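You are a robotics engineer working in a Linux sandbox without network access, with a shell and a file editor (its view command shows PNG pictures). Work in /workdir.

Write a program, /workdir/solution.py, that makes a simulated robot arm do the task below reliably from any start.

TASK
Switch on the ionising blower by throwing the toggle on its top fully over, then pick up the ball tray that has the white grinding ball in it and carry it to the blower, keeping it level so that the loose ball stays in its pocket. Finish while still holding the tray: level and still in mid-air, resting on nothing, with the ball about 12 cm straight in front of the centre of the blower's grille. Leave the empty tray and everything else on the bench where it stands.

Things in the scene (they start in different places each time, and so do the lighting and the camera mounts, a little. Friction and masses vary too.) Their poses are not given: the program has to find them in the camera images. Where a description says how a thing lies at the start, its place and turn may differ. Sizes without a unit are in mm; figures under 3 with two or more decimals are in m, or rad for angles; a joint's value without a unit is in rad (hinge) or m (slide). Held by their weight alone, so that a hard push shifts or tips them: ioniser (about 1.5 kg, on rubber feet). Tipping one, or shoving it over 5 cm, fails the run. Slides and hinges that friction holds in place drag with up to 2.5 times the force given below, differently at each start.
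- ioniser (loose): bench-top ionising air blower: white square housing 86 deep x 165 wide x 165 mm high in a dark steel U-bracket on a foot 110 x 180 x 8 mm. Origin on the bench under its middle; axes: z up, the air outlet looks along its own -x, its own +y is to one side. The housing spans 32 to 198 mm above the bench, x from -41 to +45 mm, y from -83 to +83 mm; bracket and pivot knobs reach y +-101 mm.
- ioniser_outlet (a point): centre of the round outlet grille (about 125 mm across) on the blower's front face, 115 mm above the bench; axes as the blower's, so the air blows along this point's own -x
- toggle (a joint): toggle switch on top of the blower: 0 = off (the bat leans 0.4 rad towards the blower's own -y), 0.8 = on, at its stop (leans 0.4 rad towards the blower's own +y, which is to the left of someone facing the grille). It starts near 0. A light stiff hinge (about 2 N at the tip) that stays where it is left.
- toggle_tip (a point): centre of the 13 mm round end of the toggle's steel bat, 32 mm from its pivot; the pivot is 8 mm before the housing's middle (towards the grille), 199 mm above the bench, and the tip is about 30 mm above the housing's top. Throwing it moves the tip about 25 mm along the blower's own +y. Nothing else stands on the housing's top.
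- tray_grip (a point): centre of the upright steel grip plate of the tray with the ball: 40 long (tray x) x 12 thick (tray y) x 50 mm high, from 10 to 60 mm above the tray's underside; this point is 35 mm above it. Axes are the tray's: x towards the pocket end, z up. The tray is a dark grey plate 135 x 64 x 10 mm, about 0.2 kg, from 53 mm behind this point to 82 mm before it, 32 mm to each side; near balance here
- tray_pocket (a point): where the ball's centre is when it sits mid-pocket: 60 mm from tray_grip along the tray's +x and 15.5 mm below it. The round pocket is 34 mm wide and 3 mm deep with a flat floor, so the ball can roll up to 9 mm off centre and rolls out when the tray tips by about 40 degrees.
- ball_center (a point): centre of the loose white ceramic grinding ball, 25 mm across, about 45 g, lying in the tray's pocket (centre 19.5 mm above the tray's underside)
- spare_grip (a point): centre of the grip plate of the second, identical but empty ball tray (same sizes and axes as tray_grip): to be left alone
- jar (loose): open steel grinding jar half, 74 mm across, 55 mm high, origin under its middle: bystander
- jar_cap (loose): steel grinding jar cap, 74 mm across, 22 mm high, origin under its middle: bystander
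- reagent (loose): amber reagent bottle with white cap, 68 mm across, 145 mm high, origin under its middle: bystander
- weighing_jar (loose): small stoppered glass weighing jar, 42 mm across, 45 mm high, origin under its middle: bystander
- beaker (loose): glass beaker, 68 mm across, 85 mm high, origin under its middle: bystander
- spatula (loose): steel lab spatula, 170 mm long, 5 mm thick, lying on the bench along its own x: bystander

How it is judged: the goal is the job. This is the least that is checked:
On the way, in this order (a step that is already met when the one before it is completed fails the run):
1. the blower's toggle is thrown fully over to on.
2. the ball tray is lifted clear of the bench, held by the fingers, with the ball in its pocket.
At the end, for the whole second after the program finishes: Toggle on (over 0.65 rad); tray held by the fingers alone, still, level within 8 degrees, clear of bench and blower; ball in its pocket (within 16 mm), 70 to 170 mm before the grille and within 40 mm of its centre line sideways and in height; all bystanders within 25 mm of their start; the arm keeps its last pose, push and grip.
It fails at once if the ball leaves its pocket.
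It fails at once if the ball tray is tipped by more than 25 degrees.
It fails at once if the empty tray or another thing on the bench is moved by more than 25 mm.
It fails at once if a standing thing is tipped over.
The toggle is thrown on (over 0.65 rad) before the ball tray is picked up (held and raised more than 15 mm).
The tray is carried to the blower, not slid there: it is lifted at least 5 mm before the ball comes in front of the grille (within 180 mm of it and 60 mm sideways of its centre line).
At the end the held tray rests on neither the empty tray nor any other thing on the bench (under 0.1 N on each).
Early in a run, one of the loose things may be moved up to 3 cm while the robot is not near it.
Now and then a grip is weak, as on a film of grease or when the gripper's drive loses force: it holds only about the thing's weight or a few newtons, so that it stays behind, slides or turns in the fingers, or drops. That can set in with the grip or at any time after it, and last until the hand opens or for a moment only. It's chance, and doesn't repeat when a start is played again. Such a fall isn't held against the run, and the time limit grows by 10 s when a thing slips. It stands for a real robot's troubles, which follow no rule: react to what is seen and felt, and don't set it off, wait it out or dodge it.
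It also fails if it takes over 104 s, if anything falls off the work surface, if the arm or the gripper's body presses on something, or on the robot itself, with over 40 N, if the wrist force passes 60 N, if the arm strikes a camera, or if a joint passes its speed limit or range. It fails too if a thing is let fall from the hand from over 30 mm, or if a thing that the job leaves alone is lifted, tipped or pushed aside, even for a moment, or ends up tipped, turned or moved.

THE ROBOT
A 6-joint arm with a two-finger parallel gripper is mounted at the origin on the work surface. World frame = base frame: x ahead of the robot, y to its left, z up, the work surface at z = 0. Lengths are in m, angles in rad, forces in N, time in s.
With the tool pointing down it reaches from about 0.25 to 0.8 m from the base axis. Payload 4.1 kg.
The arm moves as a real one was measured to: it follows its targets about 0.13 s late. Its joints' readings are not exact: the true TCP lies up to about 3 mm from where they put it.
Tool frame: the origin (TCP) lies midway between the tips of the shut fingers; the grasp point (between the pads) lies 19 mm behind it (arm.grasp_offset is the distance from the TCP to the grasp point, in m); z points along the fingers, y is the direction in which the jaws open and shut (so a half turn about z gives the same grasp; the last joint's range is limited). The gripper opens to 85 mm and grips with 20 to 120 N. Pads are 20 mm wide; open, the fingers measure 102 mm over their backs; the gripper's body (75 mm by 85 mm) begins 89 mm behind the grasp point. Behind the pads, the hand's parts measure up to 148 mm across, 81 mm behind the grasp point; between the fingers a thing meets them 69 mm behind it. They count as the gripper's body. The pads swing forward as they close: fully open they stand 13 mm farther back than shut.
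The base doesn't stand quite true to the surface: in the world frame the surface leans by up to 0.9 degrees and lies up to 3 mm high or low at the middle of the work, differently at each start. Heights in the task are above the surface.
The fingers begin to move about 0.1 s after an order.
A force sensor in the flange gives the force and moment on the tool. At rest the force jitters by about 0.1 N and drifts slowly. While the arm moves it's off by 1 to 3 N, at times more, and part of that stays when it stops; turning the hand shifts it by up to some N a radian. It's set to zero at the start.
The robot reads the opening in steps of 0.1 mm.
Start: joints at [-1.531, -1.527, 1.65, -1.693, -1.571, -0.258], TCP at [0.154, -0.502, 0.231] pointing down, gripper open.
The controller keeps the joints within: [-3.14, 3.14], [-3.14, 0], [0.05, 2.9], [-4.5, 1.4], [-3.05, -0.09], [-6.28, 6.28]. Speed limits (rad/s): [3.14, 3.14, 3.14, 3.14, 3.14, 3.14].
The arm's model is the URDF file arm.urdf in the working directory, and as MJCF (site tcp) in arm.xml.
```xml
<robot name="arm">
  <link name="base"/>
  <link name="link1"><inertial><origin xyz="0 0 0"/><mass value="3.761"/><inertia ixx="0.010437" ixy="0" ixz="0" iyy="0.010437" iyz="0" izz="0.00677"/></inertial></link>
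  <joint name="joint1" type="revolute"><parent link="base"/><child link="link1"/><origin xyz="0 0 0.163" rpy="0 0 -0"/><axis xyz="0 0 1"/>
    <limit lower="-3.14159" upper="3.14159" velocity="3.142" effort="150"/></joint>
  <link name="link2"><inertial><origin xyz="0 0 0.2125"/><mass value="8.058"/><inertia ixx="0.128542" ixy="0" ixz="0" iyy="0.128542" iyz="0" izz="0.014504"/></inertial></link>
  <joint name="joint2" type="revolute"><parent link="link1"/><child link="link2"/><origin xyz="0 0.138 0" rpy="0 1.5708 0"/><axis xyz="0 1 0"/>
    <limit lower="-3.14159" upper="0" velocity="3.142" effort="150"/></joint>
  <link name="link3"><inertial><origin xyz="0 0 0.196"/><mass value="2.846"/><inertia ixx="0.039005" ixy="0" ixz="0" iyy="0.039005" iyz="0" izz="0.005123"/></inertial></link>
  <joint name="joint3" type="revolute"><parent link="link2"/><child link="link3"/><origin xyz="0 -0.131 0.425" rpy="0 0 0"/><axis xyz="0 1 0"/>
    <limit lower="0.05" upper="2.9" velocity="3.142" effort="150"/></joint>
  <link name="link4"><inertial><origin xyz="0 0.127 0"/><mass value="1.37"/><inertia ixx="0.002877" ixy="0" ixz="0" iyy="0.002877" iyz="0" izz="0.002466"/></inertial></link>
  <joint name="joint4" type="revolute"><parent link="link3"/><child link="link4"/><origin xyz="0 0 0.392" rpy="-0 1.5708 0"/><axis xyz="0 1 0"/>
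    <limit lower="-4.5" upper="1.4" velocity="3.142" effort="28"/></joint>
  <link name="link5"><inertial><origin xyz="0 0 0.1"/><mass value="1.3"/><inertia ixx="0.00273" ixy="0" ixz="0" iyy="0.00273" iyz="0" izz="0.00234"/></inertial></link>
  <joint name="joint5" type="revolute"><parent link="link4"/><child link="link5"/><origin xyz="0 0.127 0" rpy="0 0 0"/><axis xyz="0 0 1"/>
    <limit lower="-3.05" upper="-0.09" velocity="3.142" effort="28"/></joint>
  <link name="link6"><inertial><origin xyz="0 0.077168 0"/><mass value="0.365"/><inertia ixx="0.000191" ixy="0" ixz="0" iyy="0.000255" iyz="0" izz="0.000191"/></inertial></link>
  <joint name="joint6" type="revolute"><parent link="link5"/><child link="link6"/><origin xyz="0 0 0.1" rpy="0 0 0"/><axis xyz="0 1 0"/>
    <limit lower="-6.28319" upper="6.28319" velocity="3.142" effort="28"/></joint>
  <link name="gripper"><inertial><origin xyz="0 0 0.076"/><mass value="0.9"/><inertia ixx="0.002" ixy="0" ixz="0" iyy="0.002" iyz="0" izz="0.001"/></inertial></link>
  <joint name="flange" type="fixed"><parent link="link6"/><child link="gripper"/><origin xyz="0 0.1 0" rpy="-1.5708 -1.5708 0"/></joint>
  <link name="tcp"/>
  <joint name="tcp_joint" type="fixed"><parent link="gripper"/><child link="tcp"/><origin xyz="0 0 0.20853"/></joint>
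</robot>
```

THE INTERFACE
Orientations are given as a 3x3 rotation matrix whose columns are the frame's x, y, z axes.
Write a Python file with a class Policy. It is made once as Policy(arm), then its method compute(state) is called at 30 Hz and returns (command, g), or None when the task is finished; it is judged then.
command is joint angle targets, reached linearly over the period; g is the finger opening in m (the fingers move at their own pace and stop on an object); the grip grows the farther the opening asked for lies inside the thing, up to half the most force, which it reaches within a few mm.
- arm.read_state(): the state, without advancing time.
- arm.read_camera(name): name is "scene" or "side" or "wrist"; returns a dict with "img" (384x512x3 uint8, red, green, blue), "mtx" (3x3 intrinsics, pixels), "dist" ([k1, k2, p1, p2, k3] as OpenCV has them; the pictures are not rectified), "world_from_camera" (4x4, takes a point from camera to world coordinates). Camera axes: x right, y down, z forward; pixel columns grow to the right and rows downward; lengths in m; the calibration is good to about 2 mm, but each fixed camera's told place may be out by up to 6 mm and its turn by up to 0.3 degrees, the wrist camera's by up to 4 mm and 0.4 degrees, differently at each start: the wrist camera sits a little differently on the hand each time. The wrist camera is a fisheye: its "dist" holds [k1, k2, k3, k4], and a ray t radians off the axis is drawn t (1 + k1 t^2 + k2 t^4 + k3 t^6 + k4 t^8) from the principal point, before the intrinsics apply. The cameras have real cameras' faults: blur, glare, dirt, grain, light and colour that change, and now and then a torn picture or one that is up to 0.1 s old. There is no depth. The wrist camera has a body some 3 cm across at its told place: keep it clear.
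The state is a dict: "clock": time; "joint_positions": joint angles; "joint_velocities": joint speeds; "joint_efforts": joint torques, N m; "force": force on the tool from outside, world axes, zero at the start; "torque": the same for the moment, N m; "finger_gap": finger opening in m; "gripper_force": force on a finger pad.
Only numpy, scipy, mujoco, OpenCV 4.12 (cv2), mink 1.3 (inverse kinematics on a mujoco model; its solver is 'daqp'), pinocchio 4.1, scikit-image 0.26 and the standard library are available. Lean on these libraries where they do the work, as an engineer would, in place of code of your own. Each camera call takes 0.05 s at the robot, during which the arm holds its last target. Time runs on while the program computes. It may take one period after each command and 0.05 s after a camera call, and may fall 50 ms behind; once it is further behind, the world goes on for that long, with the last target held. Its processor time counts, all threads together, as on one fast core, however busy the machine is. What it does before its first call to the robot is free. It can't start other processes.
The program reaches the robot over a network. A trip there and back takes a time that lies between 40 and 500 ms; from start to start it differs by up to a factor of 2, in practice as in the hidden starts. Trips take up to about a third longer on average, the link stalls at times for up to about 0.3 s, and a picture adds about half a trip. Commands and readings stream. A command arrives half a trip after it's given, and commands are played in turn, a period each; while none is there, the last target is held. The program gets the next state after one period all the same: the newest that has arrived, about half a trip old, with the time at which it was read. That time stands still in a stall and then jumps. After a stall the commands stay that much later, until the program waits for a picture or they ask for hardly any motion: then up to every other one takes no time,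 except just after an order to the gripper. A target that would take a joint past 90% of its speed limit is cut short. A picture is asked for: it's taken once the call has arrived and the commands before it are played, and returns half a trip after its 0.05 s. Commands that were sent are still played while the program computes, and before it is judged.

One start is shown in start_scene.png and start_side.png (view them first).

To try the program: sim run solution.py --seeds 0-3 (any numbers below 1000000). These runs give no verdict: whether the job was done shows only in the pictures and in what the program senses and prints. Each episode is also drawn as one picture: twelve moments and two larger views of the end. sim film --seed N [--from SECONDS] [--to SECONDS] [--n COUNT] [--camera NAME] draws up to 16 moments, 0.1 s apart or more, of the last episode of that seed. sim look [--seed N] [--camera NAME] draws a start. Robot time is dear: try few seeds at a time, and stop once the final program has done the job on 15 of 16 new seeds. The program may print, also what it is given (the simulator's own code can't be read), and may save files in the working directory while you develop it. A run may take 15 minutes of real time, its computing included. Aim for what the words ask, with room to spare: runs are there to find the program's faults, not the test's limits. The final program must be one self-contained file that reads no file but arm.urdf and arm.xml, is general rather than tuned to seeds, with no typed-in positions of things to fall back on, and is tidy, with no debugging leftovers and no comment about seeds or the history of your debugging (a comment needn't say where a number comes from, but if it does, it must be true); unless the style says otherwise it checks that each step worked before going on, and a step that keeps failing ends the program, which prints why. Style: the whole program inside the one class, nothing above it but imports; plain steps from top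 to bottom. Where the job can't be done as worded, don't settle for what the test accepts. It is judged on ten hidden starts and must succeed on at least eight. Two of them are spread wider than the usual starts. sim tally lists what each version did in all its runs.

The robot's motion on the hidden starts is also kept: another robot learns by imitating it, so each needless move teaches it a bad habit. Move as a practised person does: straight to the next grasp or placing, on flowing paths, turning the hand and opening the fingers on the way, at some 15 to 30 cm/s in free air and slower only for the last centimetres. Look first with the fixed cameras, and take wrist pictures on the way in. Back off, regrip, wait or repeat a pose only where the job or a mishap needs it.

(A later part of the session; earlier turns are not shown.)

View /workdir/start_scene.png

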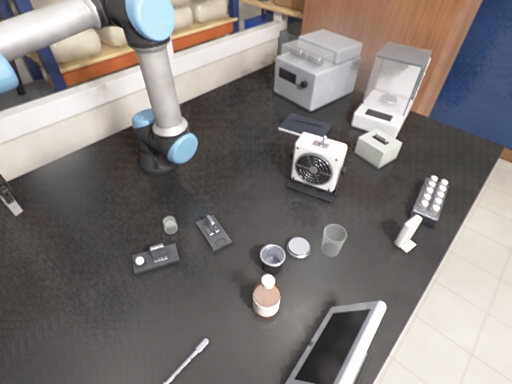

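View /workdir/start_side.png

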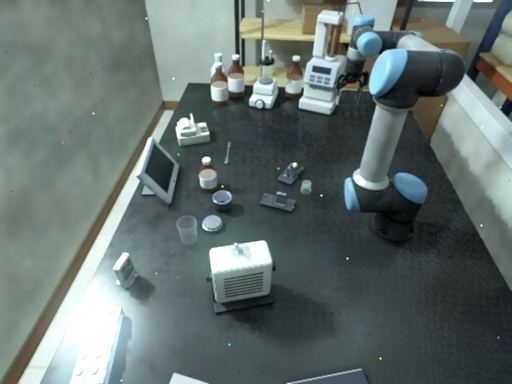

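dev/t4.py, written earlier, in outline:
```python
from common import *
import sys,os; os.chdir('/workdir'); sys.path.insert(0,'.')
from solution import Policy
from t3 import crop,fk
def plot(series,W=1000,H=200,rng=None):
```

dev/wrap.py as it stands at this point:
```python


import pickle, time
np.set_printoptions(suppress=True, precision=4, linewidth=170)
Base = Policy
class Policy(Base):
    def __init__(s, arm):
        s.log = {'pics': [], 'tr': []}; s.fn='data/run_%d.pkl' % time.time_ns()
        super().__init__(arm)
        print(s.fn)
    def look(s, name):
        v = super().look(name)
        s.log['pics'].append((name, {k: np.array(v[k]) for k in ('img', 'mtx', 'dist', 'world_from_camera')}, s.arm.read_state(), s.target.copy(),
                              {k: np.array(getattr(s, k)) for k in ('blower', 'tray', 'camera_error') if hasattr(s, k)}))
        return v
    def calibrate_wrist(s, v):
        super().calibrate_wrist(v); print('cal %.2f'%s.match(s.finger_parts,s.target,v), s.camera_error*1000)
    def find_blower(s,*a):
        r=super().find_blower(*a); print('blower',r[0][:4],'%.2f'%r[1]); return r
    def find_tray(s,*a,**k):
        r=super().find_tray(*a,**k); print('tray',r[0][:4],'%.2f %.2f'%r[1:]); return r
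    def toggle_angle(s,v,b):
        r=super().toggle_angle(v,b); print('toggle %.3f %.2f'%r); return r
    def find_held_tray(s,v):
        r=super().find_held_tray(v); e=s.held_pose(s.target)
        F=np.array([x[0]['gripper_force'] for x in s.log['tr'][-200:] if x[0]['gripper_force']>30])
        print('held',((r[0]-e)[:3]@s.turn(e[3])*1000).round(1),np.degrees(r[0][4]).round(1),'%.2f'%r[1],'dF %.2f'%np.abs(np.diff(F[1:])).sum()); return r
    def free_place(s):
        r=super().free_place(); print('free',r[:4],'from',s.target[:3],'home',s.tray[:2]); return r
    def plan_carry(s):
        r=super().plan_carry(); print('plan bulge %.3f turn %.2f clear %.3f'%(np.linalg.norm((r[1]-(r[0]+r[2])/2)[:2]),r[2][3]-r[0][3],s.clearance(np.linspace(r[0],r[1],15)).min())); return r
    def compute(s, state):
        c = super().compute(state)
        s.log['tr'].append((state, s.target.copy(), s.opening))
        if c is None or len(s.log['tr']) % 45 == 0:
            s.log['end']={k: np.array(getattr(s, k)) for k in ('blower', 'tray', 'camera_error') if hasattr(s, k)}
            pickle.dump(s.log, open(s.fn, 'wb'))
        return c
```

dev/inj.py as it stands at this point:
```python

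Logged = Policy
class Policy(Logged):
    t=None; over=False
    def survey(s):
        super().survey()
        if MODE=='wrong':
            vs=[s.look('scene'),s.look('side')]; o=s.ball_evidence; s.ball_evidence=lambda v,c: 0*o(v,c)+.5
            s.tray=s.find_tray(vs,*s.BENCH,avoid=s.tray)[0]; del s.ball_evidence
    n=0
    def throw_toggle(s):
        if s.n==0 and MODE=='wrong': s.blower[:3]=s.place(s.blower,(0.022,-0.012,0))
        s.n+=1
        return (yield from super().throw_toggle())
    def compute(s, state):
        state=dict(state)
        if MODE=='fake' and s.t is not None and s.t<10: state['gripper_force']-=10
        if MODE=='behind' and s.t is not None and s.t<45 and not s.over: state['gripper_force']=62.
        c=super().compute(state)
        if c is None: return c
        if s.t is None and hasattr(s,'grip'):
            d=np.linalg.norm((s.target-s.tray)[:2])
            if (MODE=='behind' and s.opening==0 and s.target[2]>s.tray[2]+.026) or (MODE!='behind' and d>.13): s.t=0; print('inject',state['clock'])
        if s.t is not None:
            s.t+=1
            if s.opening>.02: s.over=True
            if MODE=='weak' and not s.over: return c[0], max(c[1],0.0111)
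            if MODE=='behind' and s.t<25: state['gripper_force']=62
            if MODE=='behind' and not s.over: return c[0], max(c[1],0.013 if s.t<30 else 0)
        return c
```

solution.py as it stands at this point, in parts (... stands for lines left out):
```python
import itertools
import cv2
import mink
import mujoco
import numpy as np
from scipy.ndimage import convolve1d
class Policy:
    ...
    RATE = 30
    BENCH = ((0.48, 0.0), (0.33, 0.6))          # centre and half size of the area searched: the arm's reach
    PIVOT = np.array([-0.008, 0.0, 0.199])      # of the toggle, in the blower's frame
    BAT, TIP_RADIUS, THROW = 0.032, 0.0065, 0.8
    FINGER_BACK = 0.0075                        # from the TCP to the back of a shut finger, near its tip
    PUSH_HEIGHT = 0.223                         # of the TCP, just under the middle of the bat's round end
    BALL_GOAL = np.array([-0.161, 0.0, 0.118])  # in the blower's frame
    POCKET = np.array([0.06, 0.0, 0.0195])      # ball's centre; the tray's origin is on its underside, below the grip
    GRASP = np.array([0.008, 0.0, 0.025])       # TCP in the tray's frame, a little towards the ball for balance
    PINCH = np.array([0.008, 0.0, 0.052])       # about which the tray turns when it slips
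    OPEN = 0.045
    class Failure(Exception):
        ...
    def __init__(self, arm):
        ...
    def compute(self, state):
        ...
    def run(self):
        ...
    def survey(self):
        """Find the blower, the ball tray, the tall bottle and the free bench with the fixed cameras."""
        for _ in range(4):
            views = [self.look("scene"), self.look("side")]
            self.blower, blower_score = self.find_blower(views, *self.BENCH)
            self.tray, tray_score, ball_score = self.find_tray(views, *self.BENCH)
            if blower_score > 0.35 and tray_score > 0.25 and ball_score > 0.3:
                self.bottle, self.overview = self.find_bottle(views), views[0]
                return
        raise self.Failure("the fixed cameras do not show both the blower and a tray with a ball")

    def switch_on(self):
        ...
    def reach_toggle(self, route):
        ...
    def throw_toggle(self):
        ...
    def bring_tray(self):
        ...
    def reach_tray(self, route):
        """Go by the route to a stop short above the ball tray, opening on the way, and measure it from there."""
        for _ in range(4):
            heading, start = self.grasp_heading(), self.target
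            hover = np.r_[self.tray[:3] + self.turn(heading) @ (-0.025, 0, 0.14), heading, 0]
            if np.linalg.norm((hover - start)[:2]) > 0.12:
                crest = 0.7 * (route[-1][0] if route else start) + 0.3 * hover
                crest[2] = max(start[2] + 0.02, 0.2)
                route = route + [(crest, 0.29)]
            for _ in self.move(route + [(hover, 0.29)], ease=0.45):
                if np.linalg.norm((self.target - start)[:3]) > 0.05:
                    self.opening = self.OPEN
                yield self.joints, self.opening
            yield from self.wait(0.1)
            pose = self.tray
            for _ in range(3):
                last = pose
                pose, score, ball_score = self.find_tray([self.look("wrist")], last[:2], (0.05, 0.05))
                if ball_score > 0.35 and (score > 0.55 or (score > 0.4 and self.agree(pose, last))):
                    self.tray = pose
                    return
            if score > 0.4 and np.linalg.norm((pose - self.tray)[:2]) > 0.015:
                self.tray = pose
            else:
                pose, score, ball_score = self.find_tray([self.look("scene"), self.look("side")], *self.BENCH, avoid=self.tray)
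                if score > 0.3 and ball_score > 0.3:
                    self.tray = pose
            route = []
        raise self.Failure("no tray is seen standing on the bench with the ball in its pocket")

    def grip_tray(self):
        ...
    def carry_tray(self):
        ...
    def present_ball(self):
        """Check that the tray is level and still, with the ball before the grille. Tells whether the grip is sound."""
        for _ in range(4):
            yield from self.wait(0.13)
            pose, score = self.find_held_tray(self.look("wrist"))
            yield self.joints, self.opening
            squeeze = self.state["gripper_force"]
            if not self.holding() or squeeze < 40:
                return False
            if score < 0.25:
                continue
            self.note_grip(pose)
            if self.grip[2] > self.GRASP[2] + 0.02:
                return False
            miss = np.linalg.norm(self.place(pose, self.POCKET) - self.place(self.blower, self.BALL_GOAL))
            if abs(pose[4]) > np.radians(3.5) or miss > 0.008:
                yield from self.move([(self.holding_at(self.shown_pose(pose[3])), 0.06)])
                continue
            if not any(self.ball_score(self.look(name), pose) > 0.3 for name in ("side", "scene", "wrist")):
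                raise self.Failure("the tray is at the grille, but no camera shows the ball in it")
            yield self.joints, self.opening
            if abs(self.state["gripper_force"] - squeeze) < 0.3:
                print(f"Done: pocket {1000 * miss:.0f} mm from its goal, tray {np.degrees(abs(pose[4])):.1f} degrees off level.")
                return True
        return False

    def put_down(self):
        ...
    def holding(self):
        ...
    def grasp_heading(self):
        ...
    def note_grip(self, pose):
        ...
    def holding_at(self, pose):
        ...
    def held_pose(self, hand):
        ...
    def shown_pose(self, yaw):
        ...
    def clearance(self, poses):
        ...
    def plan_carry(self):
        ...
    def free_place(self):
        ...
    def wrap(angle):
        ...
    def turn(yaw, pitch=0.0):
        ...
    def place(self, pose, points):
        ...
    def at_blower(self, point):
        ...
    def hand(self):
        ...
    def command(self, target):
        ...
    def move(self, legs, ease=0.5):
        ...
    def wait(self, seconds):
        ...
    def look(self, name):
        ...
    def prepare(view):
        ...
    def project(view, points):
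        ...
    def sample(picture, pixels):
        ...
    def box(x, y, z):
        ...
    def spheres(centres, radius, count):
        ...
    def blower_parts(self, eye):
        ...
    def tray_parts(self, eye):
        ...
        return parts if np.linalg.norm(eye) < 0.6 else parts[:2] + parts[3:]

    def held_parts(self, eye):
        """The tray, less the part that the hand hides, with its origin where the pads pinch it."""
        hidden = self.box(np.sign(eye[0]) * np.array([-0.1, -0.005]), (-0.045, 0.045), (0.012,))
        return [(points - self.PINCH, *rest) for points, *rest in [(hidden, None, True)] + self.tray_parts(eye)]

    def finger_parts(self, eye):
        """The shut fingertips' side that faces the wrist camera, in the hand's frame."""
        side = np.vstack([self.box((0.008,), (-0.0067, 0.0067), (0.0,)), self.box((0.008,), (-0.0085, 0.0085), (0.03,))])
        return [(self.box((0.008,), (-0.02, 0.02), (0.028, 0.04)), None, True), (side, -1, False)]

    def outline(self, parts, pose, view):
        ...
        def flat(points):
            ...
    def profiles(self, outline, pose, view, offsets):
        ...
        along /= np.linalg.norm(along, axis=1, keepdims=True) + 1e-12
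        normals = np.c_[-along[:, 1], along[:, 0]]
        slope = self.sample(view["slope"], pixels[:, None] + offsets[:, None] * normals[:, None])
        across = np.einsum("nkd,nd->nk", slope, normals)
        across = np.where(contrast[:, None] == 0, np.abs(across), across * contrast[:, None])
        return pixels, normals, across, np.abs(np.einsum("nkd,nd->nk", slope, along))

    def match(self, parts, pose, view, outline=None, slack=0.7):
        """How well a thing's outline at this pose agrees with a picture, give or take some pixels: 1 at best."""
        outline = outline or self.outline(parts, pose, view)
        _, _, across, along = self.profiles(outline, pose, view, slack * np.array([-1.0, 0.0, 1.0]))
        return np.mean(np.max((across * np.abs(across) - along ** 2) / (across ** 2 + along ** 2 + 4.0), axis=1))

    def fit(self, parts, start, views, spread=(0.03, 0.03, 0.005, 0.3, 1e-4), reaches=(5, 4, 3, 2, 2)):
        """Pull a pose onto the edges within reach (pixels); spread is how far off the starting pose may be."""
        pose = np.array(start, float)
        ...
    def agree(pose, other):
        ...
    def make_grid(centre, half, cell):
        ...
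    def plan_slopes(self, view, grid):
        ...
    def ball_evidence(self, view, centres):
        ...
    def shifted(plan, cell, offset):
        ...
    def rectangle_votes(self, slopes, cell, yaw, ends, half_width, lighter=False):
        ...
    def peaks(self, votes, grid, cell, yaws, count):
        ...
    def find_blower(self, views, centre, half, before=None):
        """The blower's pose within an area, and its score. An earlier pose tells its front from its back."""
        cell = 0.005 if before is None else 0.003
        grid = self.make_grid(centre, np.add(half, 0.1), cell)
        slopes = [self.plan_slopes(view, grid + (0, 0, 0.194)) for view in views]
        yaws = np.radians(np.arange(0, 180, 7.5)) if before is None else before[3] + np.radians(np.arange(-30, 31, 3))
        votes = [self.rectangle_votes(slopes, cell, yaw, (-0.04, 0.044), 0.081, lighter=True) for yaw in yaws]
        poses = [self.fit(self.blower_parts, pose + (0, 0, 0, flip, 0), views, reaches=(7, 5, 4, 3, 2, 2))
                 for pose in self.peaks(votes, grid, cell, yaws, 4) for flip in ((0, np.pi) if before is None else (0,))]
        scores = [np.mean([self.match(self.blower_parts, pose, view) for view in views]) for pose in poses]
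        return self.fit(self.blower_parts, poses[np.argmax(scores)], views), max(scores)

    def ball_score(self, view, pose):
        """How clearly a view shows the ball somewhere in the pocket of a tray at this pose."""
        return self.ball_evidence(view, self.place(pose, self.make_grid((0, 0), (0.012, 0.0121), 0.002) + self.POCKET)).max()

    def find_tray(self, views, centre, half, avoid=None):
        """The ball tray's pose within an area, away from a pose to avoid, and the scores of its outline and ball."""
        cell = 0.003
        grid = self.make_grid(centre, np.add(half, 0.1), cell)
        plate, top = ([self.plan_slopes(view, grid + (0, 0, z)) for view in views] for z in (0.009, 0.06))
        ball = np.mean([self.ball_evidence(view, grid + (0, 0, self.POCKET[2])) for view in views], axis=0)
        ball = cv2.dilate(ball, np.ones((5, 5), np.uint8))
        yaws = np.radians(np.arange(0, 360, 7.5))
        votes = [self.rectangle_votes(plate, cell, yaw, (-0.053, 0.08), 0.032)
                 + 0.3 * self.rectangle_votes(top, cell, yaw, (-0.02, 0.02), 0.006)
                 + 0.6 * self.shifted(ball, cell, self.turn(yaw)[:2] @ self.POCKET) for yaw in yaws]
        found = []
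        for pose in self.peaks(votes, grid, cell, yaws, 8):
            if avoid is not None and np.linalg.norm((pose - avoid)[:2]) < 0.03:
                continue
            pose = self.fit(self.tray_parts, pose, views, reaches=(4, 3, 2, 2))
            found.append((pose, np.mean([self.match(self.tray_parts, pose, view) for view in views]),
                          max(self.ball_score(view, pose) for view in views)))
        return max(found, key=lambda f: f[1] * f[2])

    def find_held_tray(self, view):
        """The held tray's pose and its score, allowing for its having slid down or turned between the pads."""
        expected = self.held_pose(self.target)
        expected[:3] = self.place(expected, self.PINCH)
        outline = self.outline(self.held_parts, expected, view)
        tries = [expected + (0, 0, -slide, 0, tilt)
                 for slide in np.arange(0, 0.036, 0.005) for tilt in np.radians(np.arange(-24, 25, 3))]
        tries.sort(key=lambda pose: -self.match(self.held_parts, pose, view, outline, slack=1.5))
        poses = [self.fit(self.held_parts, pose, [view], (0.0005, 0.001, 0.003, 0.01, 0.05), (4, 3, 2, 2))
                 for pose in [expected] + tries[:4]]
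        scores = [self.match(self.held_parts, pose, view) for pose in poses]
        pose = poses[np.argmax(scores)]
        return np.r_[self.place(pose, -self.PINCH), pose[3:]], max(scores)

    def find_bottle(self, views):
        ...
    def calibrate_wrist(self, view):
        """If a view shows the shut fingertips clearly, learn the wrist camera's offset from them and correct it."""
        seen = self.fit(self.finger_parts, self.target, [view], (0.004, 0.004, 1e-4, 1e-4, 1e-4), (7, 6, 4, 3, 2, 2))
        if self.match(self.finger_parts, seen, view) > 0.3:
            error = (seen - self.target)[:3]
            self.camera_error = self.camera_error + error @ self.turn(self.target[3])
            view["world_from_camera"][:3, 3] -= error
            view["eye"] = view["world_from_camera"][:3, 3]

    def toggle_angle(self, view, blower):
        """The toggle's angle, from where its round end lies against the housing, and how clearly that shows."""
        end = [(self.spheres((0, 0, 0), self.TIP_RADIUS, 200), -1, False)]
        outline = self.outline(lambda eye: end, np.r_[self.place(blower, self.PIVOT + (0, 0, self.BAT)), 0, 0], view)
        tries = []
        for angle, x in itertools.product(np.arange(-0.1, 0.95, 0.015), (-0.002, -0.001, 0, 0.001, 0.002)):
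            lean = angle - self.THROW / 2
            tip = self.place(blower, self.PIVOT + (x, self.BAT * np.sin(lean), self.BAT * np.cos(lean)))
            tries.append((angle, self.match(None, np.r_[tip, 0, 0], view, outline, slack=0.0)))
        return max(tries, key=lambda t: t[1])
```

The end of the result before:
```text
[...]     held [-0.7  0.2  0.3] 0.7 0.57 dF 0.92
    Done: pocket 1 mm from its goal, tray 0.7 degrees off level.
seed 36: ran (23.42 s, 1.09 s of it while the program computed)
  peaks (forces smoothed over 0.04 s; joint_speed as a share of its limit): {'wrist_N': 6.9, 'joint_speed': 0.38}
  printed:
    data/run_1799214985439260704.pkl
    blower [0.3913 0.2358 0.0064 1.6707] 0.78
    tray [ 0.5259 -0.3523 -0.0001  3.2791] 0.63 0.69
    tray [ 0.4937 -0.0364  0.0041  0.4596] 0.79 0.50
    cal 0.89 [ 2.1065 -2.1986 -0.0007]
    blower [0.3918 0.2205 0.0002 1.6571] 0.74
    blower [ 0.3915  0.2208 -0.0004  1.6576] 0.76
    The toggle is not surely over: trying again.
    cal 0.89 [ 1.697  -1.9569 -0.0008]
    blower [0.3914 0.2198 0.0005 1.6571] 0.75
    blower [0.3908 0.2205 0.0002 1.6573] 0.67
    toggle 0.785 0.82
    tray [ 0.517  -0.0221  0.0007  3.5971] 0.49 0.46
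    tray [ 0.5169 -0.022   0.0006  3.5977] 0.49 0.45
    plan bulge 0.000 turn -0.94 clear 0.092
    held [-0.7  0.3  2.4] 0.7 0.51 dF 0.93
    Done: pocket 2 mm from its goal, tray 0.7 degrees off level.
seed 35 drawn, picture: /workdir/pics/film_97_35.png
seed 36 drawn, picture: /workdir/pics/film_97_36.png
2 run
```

```bash
cd /workdir/dev; cat > t16.py <<'E'
from t4 import *
ball=[(V.spheres((0,0,0),.0125,200),1,False)]
def sc(v,pose):
    c=V.place(pose,V.make_grid((0,0),(.012,.0121),.002)+V.POCKET); e=V.ball_evidence(v,c)
    o=V.outline(lambda eye:ball,np.r_[V.place(pose,V.POCKET),0,0],v)
    idx=np.argsort(-e.ravel())[:12]; c=c.reshape(-1,3)
    return e.max(), max(V.match(None,np.r_[c[i],0,0],v,o) for i in idx)
def flip(p): return np.r_[V.place(p,(.027,0,0)),p[3]+np.pi,0]
def rep(n,a):
    a=np.array(a); q=lambda x:np.percentile(x,[0,5,25,50,75,95,100]).round(2); print(n,len(a),'ev',q(a[:,0]),'round',q(a[:,1]),'prod',q(np.sqrt(a[:,0]*np.maximum(a[:,1],0))))
P={k:[] for k in ('w+','w-','wspare','side+','side-','bad')}
for r in runs():
    bad=r['tr'][0][0] is not None and abs(r['end']['tray'][0]-.5169)<.001 and abs(r['end']['tray'][1]+.022)<.001
    W=[p for p in r['pics'] if p[0]=='wrist' and .135<p[3][2]<.15 and p[2]['finger_gap']>.04]
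    v=V.prepare(W[-1][1]); p=r['end']['tray']
    if bad: print('bad',sc(v,p),sc(v,flip(p))); 
    elif V.match(V.tray_parts,p,v)>.5: P['w+'].append(sc(v,p)); P['w-'].append(sc(v,flip(p)))
    S=[x for x in r['pics'][2:] if x[0]=='side']
    if S:
        V.blower=r['end']['blower']; h=V.shown_pose(V.blower[3]); v=V.prepare(S[-1][1])
        if bad: print('bad end',[sc(V.prepare(x[1]),h) for x in r['pics'][-3:]])
        else:
            P['side+'].append(sc(v,h)); P['side-']+= [sc(v,h+(dx,dy,0,0,0)) for dx,dy in ((0,-.05),(.04,-.02),(-.04,-.02))]
for k,a in P.items():
    if a: rep(k,a)
A=[];B=[]
for d in load():
    vs=[V.prepare(d[c+'0']) for c in('scene','side')]
    got=[]; of=V.fit
    def f(*a,**kw): p=of(*a,**kw); got.append(p); return p
    V.fit=f; best=V.find_tray(vs,*V.BENCH)[0]; V.fit=of
    m=lambda p:max((sc(v,p) for v in vs),key=lambda x:x[0]*x[1])
    A.append(m(best)); B+=[m(p) for p in got if np.linalg.norm(V.place(p,V.POCKET)-V.place(best,V.POCKET))>.04]
rep('fixed+',A); rep('fixed-',B)
E
OMP_NUM_THREADS=1 python t16.py
```

```text
Traceback (most recent call last):
  File "/workdir/dev/t16.py", line 15, in <module>
    v=V.prepare(W[-1][1]); p=r['end']['tray']
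                ~^^^^
IndexError: list index out of range
```

```bash
cd /workdir/dev; sed -i "s/.135<p\[3\]\[2\]<.15 /.12<p[3][2]<.16 /" t16.py; OMP_NUM_THREADS=1 python t16.py
```

```text
bad (np.float32(0.44945762), np.float64(0.298043748427791)) (np.float32(0.24888362), np.float64(0.5211360396019448))
bad end [(np.float32(0.04392641), np.float64(0.049215839887075445)), (np.float32(0.24720284), np.float64(0.12149470631439496)), (np.float32(0.2843189), np.float64(0.28906284394141013))]
w+ 35 ev [0.45 0.5  0.67 0.68 0.71 0.73 0.74] round [0.81 0.86 0.89 0.92 0.94 0.95 0.95] prod [0.62 0.65 0.78 0.8  0.81 0.83 0.84]
w- 35 ev [0.1  0.11 0.17 0.27 0.32 0.42 0.45] round [0.11 0.12 0.15 0.18 0.23 0.28 0.29] prod [0.13 0.14 0.16 0.21 0.27 0.33 0.34]
side+ 32 ev [0.11 0.47 0.54 0.63 0.68 0.71 0.73] round [0.13 0.66 0.77 0.89 0.91 0.95 0.96] prod [0.12 0.57 0.67 0.74 0.79 0.81 0.82]
side- 96 ev [0.   0.   0.03 0.12 0.29 0.46 0.56] round [-0.27 -0.04  0.01  0.08  0.25  0.4   0.62] prod [0.   0.   0.01 0.09 0.28 0.41 0.53]
fixed+ 56 ev [0.51 0.58 0.63 0.66 0.68 0.71 0.71] round [0.89 0.9  0.93 0.95 0.96 0.98 0.99] prod [0.69 0.73 0.77 0.79 0.81 0.82 0.83]
fixed- 236 ev [0.02 0.15 0.24 0.31 0.45 0.56 0.62] round [0.04 0.21 0.32 0.41 0.52 0.68 0.87] prod [0.03 0.2  0.27 0.35 0.45 0.59 0.66]
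```

```bash
cd /workdir; python - <<'E'
s=open('solution.py').read()
a=s.index("    def ball_score("); b=s.index("    def find_tray(")
s=s[:a]+'''    def ball_score(self, view, pose):
        """How clearly a view shows a white, round ball somewhere in the pocket of a tray at this pose: 0 to 1."""
        centres = self.place(pose, self.make_grid((0, 0), (0.0121, 0.0121), 0.002) + self.POCKET)
        evidence = self.ball_evidence(view, centres).ravel()
        outline = self.outline(self.ball_parts, np.r_[self.place(pose, self.POCKET), 0, 0], view)
        roundness = max(self.match(outline, np.r_[centre, 0, 0], view) for centre in centres.reshape(-1, 3)[np.argsort(-evidence)[:10]])
        return np.sqrt(evidence.max() * max(roundness, 0))

'''+s[b:]
s=s.replace('''    def finger_parts(self''','''    def ball_parts(self, eye):
        return [(self.spheres((0, 0, 0), 0.0125, 200), 1, False)]

    def tip_parts(self, eye):
        return [(self.spheres((0, 0, 0), self.TIP_RADIUS, 200), -1, False)]

    def finger_parts(self''')
s=s.replace('''        end = [(self.spheres((0, 0, 0), self.TIP_RADIUS, 200), -1, False)]
        outline = self.outline(lambda eye: end,''','''        outline = self.outline(self.tip_parts,''')
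s=s.replace('''    def match(self, parts, pose, view, outline=None, slack=0.7):
        """How well a thing's outline at this pose agrees with a picture, give or take some pixels: 1 at best."""
        outline = outline or self.outline(parts, pose, view)
''','''    def score(self, parts, pose, views):
        """How well a thing at this pose agrees with the views: 1 at best."""
        return np.mean([self.match(self.outline(parts, pose, view), pose, view) for view in views])

    def match(self, outline, pose, view, slack=0.7):
        """How well an outline at this pose agrees with a picture, give or take some pixels: 1 at best."""
''')
s=s.replace("[np.mean([self.match(self.blower_parts, pose, view) for view in views]) for pose in poses]","[self.score(self.blower_parts, pose, views) for pose in poses]")
s=s.replace('''np.mean([self.match(self.tray_parts, pose, view) for view in views]),
                          max(''','''self.score(self.tray_parts, pose, views), max(''')
s=s.replace("self.match(self.held_parts, pose, view, outline, slack=1.5)","self.match(outline, pose, view, slack=1.5)")
s=s.replace("self.match(self.held_parts, pose, view)","self.score(self.held_parts, pose, [view])")
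s=s.replace("self.match(self.finger_parts, seen, view)","self.score(self.finger_parts, seen, [view])")
s=s.replace("self.match(None, np.r_[tip, 0, 0], view, outline, slack=0.0)","self.match(outline, np.r_[tip, 0, 0], view, slack=0.0)")
s=s.replace("tray_score > 0.25 and ball_score > 0.3","tray_score > 0.25 and ball_score > 0.4")
s=s.replace("if ball_score > 0.35 and","if ball_score > 0.48 and").replace("score > 0.3 and ball_score > 0.3","score > 0.3 and ball_score > 0.45").replace("self.look(name), pose) > 0.3","self.look(name), pose) > 0.48")
open('solution.py','w').write(s)
w=open('dev/wrap.py').read().replace("s.match(s.finger_parts,s.target,v)","s.score(s.finger_parts,s.target,[v])"); open('dev/wrap.py','w').write(w)
w=open('dev/inj.py').read().replace("s.ball_evidence=lambda v,c: 0*o(v,c)+.5","s.ball_evidence=lambda v,c: 0*o(v,c)+.5; s.ball_score=lambda v,p: .6").replace("del s.ball_evidence","del s.ball_evidence, s.ball_score").replace("if s.n==0 and","if s.n<0 and"); open('dev/inj.py','w').write(w)
E
cd dev; cat > t17.py <<'E'
from t4 import *
import time
M=[];T=[]
for i,d in enumerate(load()):
    vs=[V.prepare(d[c+'0']) for c in('scene','side')]
    got=[]; of=V.fit
    def f(*a,**kw): p=of(*a,**kw); got.append(p); return p
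    t=time.time(); V.fit=f; best,a,b=V.find_tray(vs,*V.BENCH); V.fit=of; T.append(time.time()-t)
    o=max(V.score(V.tray_parts,p,vs)*max(V.ball_score(v,p) for v in vs) for p in got if np.linalg.norm((p-best)[:2])>.1)
    M.append((a*b,o,a,b))
M=np.array(M); print(np.sort(M[:,0]-M[:,1])[:8],M.min(0),M.max(0),np.mean(T))
# planner and free-place stress test on synthetic layouts
rng=np.random.default_rng(0); C=[]
for k in range(300):
    V.blower=np.r_[rng.uniform(.33,.68),rng.uniform(.17,.5),0,rng.uniform(1.2,2.2),0]; V.bottle=np.r_[rng.uniform(.68,.84),rng.uniform(-.32,-.12)]
    V.tray=np.r_[rng.uniform(.33,.68),rng.uniform(-.48,.1),0,rng.uniform(0,6.28),0]
    c0=V.clearance(V.tray[None])[0]
    if c0<-.01: continue
    a,b,c=V.plan_carry(); w=np.vstack([np.linspace(a,b,30),np.linspace(b,c,30)])
    C.append((V.clearance(w).min()-min(c0,0),np.linalg.norm((b-(a+c)/2)[:2]),np.hypot(w[:,0],w[:,1]).max()))
C=np.array(C); print(len(C),np.sort(C[:,0])[:5],(C[:,1]>.01).mean(),C[:,2].max())
E
OMP_NUM_THREADS=1 python t17.py; cd ..; for m in wrong:36-36; do (cat solution.py dev/wrap.py; echo "MODE='${m%:*}'"; cat dev/inj.py) > dev/injected.py; sim run dev/injected.py --seeds ${m#*:} | tee -a dev/runs.txt; done; cat solution.py | sed -n 1,300p
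```

```text
[0.114  0.1643 0.1887 0.2076 0.2129 0.2152 0.2161 0.2226] [0.3739 0.1044 0.4824 0.7065] [0.6353 0.3585 0.7816 0.8293] 0.3894488087722233
288 [-0.0421 -0.0111 -0.0008  0.      0.    ] 0.052083333333333336 0.8204248267618293
seed 36: ran (30.95 s, 1.97 s of it while the program computed)
  peaks (forces smoothed over 0.04 s; joint_speed as a share of its limit): {'wrist_N': 6.75, 'joint_speed': 0.31}
  printed:
    data/run_1799215113384700408.pkl
    blower [0.3913 0.2358 0.0064 1.6707] 0.78
    tray [ 0.5259 -0.3523 -0.0001  3.2791] 0.63 0.81
    tray [ 0.4937 -0.0364  0.0041  0.4595] 0.79 0.60
    cal 0.89 [ 2.0936 -2.1981 -0.0007]
    blower [0.3918 0.2205 0.0002 1.6568] 0.75
    blower [0.3912 0.2209 0.0001 1.6566] 0.69
    toggle 0.785 0.76
    tray [ 0.4933 -0.034   0.0005  0.457 ] 0.69 0.35
    tray [ 0.4933 -0.0341  0.0005  0.4571] 0.70 0.36
    tray [ 0.4933 -0.0341  0.0004  0.4571] 0.70 0.36
    tray [ 0.5263 -0.34    0.0016  3.2543] 0.49 0.82
    tray [ 0.5278 -0.3417  0.0005  3.2599] 0.77 0.78
    plan bulge 0.000 turn -0.60 clear 0.107
    The grip did not hold: taking the tray afresh.
    free [ 0.5278 -0.3417  0.0005  3.2599] from [ 0.5199 -0.3426  0.0281] home [ 0.5278 -0.3417]
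    held [-0.9  0.4  0.5] 1.0 0.67 dF 0.14
    tray [ 0.528  -0.3411  0.0009  3.2603] 0.76 0.79
    plan bulge 0.000 turn -0.60 clear 0.106
    inject 26.1833
    held [-0.3  0.7  0.5] 0.0 0.52 dF 0.72
    Done: pocket 1 mm from its goal, tray 0.0 degrees off level.
seed 36 drawn, picture: /workdir/pics/film_98_36.png
1 run
import itertools

import cv2
import mink
import mujoco
import numpy as np
from scipy.ndimage import convolve1d


class Policy:
    """Throws the ioniser's toggle on, then holds the ball tray level in front of its grille.

    Poses are (x, y, z, yaw, pitch). The hand's pose is that of the TCP: at zero pitch it points straight down,
    and its yaw is the direction of the tool's x axis, the side on which the wrist camera sits.
    Steps that take time are generators that yield one command a period.
    """

    RATE = 30
    BENCH = ((0.48, 0.0), (0.33, 0.6))          # centre and half size of the area searched: the arm's reach
    PIVOT = np.array([-0.008, 0.0, 0.199])      # of the toggle, in the blower's frame
    BAT, TIP_RADIUS, THROW = 0.032, 0.0065, 0.8
    FINGER_BACK = 0.0075                        # from the TCP to the back of a shut finger, near its tip
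    PUSH_HEIGHT = 0.223                         # of the TCP, just under the middle of the bat's round end
    BALL_GOAL = np.array([-0.161, 0.0, 0.118])  # in the blower's frame
    POCKET = np.array([0.06, 0.0, 0.0195])      # ball's centre; the tray's origin is on its underside, below the grip
    GRASP = np.array([0.008, 0.0, 0.025])       # TCP in the tray's frame, a little towards the ball for balance
    PINCH = np.array([0.008, 0.0, 0.052])       # about which the tray turns when it slips
    OPEN = 0.045

    class Failure(Exception):
        """A step kept failing."""

    def __init__(self, arm):
        cv2.setNumThreads(1)
        self.arm = arm
        self.kinematics = mink.Configuration(mujoco.MjModel.from_xml_path("arm.xml"))
        self.task = mink.FrameTask("tcp", "site", 1.0, 1.0)
        self.camera_error = np.zeros(3)
        self.last_step = np.zeros(5)
        self.steps = self.run()

    def compute(self, state):
        self.state = state
        try:
            return next(self.steps, None)
        except self.Failure as failure:
            print("Stopped:", failure)
            return None

    # ------------------------------------------------------------------ the job

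    def run(self):
        self.joints, self.opening = np.array(self.state["joint_positions"]), self.state["finger_gap"]
        self.target = self.hand()
        self.survey()
        yield from self.switch_on()
        yield from self.bring_tray()

    def survey(self):
        """Find the blower, the ball tray, the tall bottle and the free bench with the fixed cameras."""
        for _ in range(4):
            views = [self.look("scene"), self.look("side")]
            self.blower, blower_score = self.find_blower(views, *self.BENCH)
            self.tray, tray_score, ball_score = self.find_tray(views, *self.BENCH)
            if blower_score > 0.35 and tray_score > 0.25 and ball_score > 0.4:
                self.bottle, self.overview = self.find_bottle(views), views[0]
                return
        raise self.Failure("the fixed cameras do not show both the blower and a tray with a ball")

    def switch_on(self):
        """Throw the toggle, backing off to measure again if the blower was not where it had been seen."""
        route = []
        for _ in range(3):
            yield from self.reach_toggle(route)
            if (yield from self.throw_toggle()):
                return
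            print("The toggle is not surely over: trying again.")
            route = [(self.at_blower((self.PIVOT[0], -0.045, self.PUSH_HEIGHT)), 0.08)]
        raise self.Failure("the toggle is neither seen nor felt to be fully over")

    def reach_toggle(self, route):
        """Stop short above the toggle, and measure the blower against the shut fingers with the wrist camera."""
        self.opening = 0.0
        yield from self.move(route + [(self.at_blower((-0.016, -0.045, 0.262)), 0.29)], ease=0.6)
        yield from self.wait(0.1)
        last = None
        for _ in range(5):
            view = self.look("wrist")
            self.calibrate_wrist(view)
            pose, score = self.find_blower([view], self.blower[:2], (0.055, 0.055), self.blower)
            if score > 0.5 or (score > 0.28 and self.agree(pose, last)):
                self.blower = pose
                return
            last = pose
        raise self.Failure("the wrist camera does not show the blower")

    def throw_toggle(self):
        """Push the toggle to its stop with the back of the shut fingers. Tells whether it got there."""
        lean = self.BAT * np.sin(self.THROW / 2)
        touch, end = np.array([-lean, lean + 0.0015]) - self.TIP_RADIUS - self.FINGER_BACK
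        x, z, unloaded = self.PIVOT[0], self.PUSH_HEIGHT, self.state["force"]
        # The finger rises with the bat's end over the first half of the throw, so that it doesn't rub.
        legs = [((x, touch - 0.024, z + 0.02), 0.13), ((x, touch - 0.022, z - 0.005), 0.12), ((x, touch, z - 0.005), 0.07),
                ((x, end - 0.012, z), 0.04), ((x, end, z), 0.035)]
        for attempt in range(4):
            yield from self.move([(self.at_blower(point), speed) for point, speed in legs], ease=0.27)
            yield from self.wait(0.13)
            view = self.look("wrist")
            yield self.joints, self.opening
            blower, score = self.find_blower([view], self.blower[:2], (0.045, 0.045), self.blower)
            if score > 0.35 and np.linalg.norm((blower - self.blower)[:2]) > 0.006:
                return False
            angle, score = self.toggle_angle(view, blower if score > 0.35 else self.blower)
            seen = score > 0.4 and angle > self.THROW / 2
            felt = (unloaded - self.state["force"]) @ self.turn(self.blower[3])[:, 1] > 1.5
            if (seen and angle > self.THROW - 0.05) or (felt and attempt >= 2):
                return True
            end += min(self.BAT * (self.THROW - angle), 0.003) if seen else 0.001
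            legs = [((x, end, z), 0.02)]
        return False

    def bring_tray(self):
        """Leave the toggle backwards and out over the grille, then fetch the tray, afresh if the grip gives way."""
        route = [(self.at_blower((self.PIVOT[0], -0.009, self.PUSH_HEIGHT + 0.002)), 0.04),
                 (self.at_blower((-0.07, -0.012, self.PUSH_HEIGHT + 0.025)), 0.18)]
        for _ in range(6):
            yield from self.reach_tray(route)
            if (yield from self.grip_tray()) and (yield from self.carry_tray()) and (yield from self.present_ball()):
                return
            print("The grip did not hold: taking the tray afresh.")
            yield from self.put_down()
            route = [(np.r_[self.target[:2], max(self.target[2], self.tray[2] + 0.09), self.target[3], 0], 0.15)]
        raise self.Failure("the tray keeps slipping in the fingers")

    def reach_tray(self, route):
        """Go by the route to a stop short above the ball tray, opening on the way, and measure it from there."""
        for _ in range(4):
            heading, start = self.grasp_heading(), self.target
            hover = np.r_[self.tray[:3] + self.turn(heading) @ (-0.025, 0, 0.14), heading, 0]
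            if np.linalg.norm((hover - start)[:2]) > 0.12:
                crest = 0.7 * (route[-1][0] if route else start) + 0.3 * hover
                crest[2] = max(start[2] + 0.02, 0.2)
                route = route + [(crest, 0.29)]
            for _ in self.move(route + [(hover, 0.29)], ease=0.45):
                if np.linalg.norm((self.target - start)[:3]) > 0.05:
                    self.opening = self.OPEN
                yield self.joints, self.opening
            yield from self.wait(0.1)
            pose = self.tray
            for _ in range(3):
                last = pose
                pose, score, ball_score = self.find_tray([self.look("wrist")], last[:2], (0.05, 0.05))
                if ball_score > 0.48 and (score > 0.55 or (score > 0.4 and self.agree(pose, last))):
                    self.tray = pose
                    return
            if score > 0.4 and np.linalg.norm((pose - self.tray)[:2]) > 0.015:
                self.tray = pose
            else:
                pose, score, ball_score = self.find_tray([self.look("scene"), self.look("side")], *self.BENCH, avoid=self.tray)
                if score > 0.3 and ball_score > 0.45:
                    self.tray = pose
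            route = []
        raise self.Failure("no tray is seen standing on the bench with the ball in its pocket")

    def grip_tray(self):
        """Come down over the grip plate and shut the fingers on it. Tells whether they hold it firmly."""
        grasp = np.r_[self.place(self.tray, self.GRASP), self.grasp_heading(), 0]
        yield from self.move([(grasp + (0, 0, 0.06, 0, 0), 0.2), (grasp, 0.11)], ease=0.4)
        self.note_grip(self.tray)
        self.opening = 0.0
        for _ in range(2 * self.RATE):
            before = self.state
            yield self.joints, self.opening
            if before["gripper_force"] > 30 and self.state["clock"] > before["clock"] + 0.015 and self.holding():
                return True
        return False

    def carry_tray(self):
        """Lift the tray and take it to the grille, gently for the ball's sake. Tells whether the grip lasted."""
        lifted, *rest = self.plan_carry()
        legs = [(self.holding_at(lifted), 0.15)] + [(self.holding_at(pose), 0.18) for pose in rest]
        start, squeeze, change = self.target, self.state["gripper_force"], 0.0
        for command in self.move(legs, ease=0.8):
            yield command
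            # The pads' force changes by about 1 N as the load comes on, and after that only if the plate moves.
            # While the tray is over its own place any slip sends it back; a small one later is made good at the grille.
            change += abs(self.state["gripper_force"] - squeeze)
            squeeze = self.state["gripper_force"]
            at_home = np.linalg.norm((self.target - start)[:2]) < 0.02
            if not self.holding() or change > (3.0 if at_home else 6.0):
                return False
        return True

    def present_ball(self):
        """Check that the tray is level and still, with the ball before the grille. Tells whether the grip is sound."""
        for _ in range(4):
            yield from self.wait(0.13)
            pose, score = self.find_held_tray(self.look("wrist"))
            yield self.joints, self.opening
            squeeze = self.state["gripper_force"]
            if not self.holding() or squeeze < 40:
                return False
            if score < 0.25:
                continue
            self.note_grip(pose)
            if self.grip[2] > self.GRASP[2] + 0.02:
                return False
            miss = np.linalg.norm(self.place(pose, self.POCKET) - self.place(self.blower, self.BALL_GOAL))
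            if abs(pose[4]) > np.radians(3.5) or miss > 0.008:
                yield from self.move([(self.holding_at(self.shown_pose(pose[3])), 0.06)])
                continue
            if not any(self.ball_score(self.look(name), pose) > 0.48 for name in ("side", "scene", "wrist")):
                raise self.Failure("the tray is at the grille, but no camera shows the ball in it")
            yield self.joints, self.opening
            if abs(self.state["gripper_force"] - squeeze) < 0.3:
                print(f"Done: pocket {1000 * miss:.0f} mm from its goal, tray {np.degrees(abs(pose[4])):.1f} degrees off level.")
                return True
        return False

    def put_down(self):
        """Stand a badly held tray on the nearest free piece of bench, or note where it was lost, and open the hand."""
        if self.holding():
            self.tray = self.free_place()
            above = self.holding_at(self.tray)
            above[2] = min(self.target[2], self.tray[2] + self.GRASP[2] + 0.045)
            legs = [(above, 0.2)]
            if np.linalg.norm((above - self.target)[:2]) > 0.02:
                legs.insert(0, (np.r_[above[:2], self.target[2], above[3:]], 0.2))
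            yield from self.move(legs, ease=0.4)
            yield from self.wait(0.1)
            pose, score = self.find_held_tray(self.look("wrist"))
            yield self.joints, self.opening
            if self.holding() and score > 0.25:
                self.note_grip(pose)
                yield from self.move([(self.holding_at(self.tray + (0, 0, 0.003, 0, 0)), 0.06)], ease=0.3)
            for self.opening in np.linspace(0.009, 0.013, 9):
                yield self.joints, self.opening
        else:
            lost = self.held_pose(self.hand())
            self.tray = np.r_[lost[:2], self.tray[2], lost[3], 0]
            yield from self.move([(self.target, 0.1)])
        self.opening = self.OPEN
        yield from self.wait(0.3)

    # ------------------------------------------------------------------ the tray in the hand

    def holding(self):
        return 0.005 < self.state["finger_gap"] < 0.016

    def grasp_heading(self):
        """Of the two ways to grip the tray's plate, the one that needs less turning."""
        return self.target[3] + self.wrap(2 * (self.tray[3] - self.target[3])) / 2

    def note_grip(self, pose):
        """Keep the hand's pose relative to a tray at this pose."""
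        turned = self.wrap(self.target[3] - pose[3])
        self.grip = np.r_[(self.target - pose)[:3] @ self.turn(*pose[3:]), turned, self.target[4] - np.cos(turned) * pose[4]]

    def holding_at(self, pose):
        """The hand's pose that holds the tray level at this pose."""
        heading = self.target[3] + self.wrap(pose[3] + self.grip[3] - self.target[3])
        return np.r_[self.place(pose, self.grip[:3]), heading, self.grip[4]]

    def held_pose(self, hand):
        """The tray's pose with the hand at this pose, if it hasn't slipped."""
        angles = hand[3] - self.grip[3], np.cos(self.grip[3]) * (hand[4] - self.grip[4])
        return np.r_[hand[:3] - self.turn(*angles) @ self.grip[:3], angles]

    def shown_pose(self, yaw):
        """The tray's pose, at this yaw, that has the ball before the grille."""
        return np.r_[self.place(self.blower, self.BALL_GOAL) - self.turn(yaw) @ self.POCKET, yaw, 0]

    def clearance(self, poses):
        """The gap that the tray and the hand leave to the blower, the bottle and the arm's base, for each pose."""
        spots = np.array([-0.03, 0.015, 0.06, 0.01 + 0.035j, 0.01 - 0.035j])
        spots = (poses[:, 0] + 1j * poses[:, 1])[:, None] + np.exp(1j * poses[:, 3:4]) * spots
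        local = (spots - complex(*self.blower[:2])) * np.exp(-1j * self.blower[3])
        blower = np.hypot(np.maximum(np.abs(local.real) - 0.055, 0), np.maximum(np.abs(local.imag) - 0.101, 0))
        bottle = np.abs(spots - complex(*self.bottle)) - 0.06
        return np.min([blower, bottle, np.abs(spots) - 0.18], axis=(0, 2)) - 0.04

    def plan_carry(self):
        """The tray's poses on the shortest clear way to the grille, high enough for all but the bottle."""
        lifted = np.r_[self.tray[:2], max(self.shown_pose(0)[2], self.tray[2] + 0.1), self.tray[3], 0]
        askew = self.wrap(self.tray[3] - self.blower[3])
        plans = []
        # The ball's end points at the blower to within a radian, so that nothing shields the ball from the air.
        for slant, bulge, share in itertools.product((np.clip(askew, -1, 1), -1, 0, 1),
                                                     (0, -0.05, 0.05, -0.1, 0.1, -0.16, 0.16), (0.5, 0.0, 1.0)):
            goal = self.shown_pose(self.tray[3] + self.wrap(slant - askew))
            step = goal - lifted
            aside = np.array([-step[1], step[0], 0, 0, 0]) / (np.hypot(*step[:2]) + 1e-6)
            middle = lifted + step * (0.5, 0.5, 0.5, share, 0) + bulge * aside
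            way = np.vstack([np.linspace(lifted, middle, 15), np.linspace(middle, goal, 15)])
            length = np.linalg.norm(np.diff(way, axis=0) * (1, 1, 1, 0.14, 0), axis=1).sum()
            plans.append((length + 30 * np.maximum(0.01 - self.clearance(way), 0).mean(), [lifted, middle, goal]))
        return min(plans, key=lambda plan: plan[0])[1]

    def free_place(self):
        """The nearest pose at which the held tray can stand: on bench that showed no edges, or where it came from."""
```

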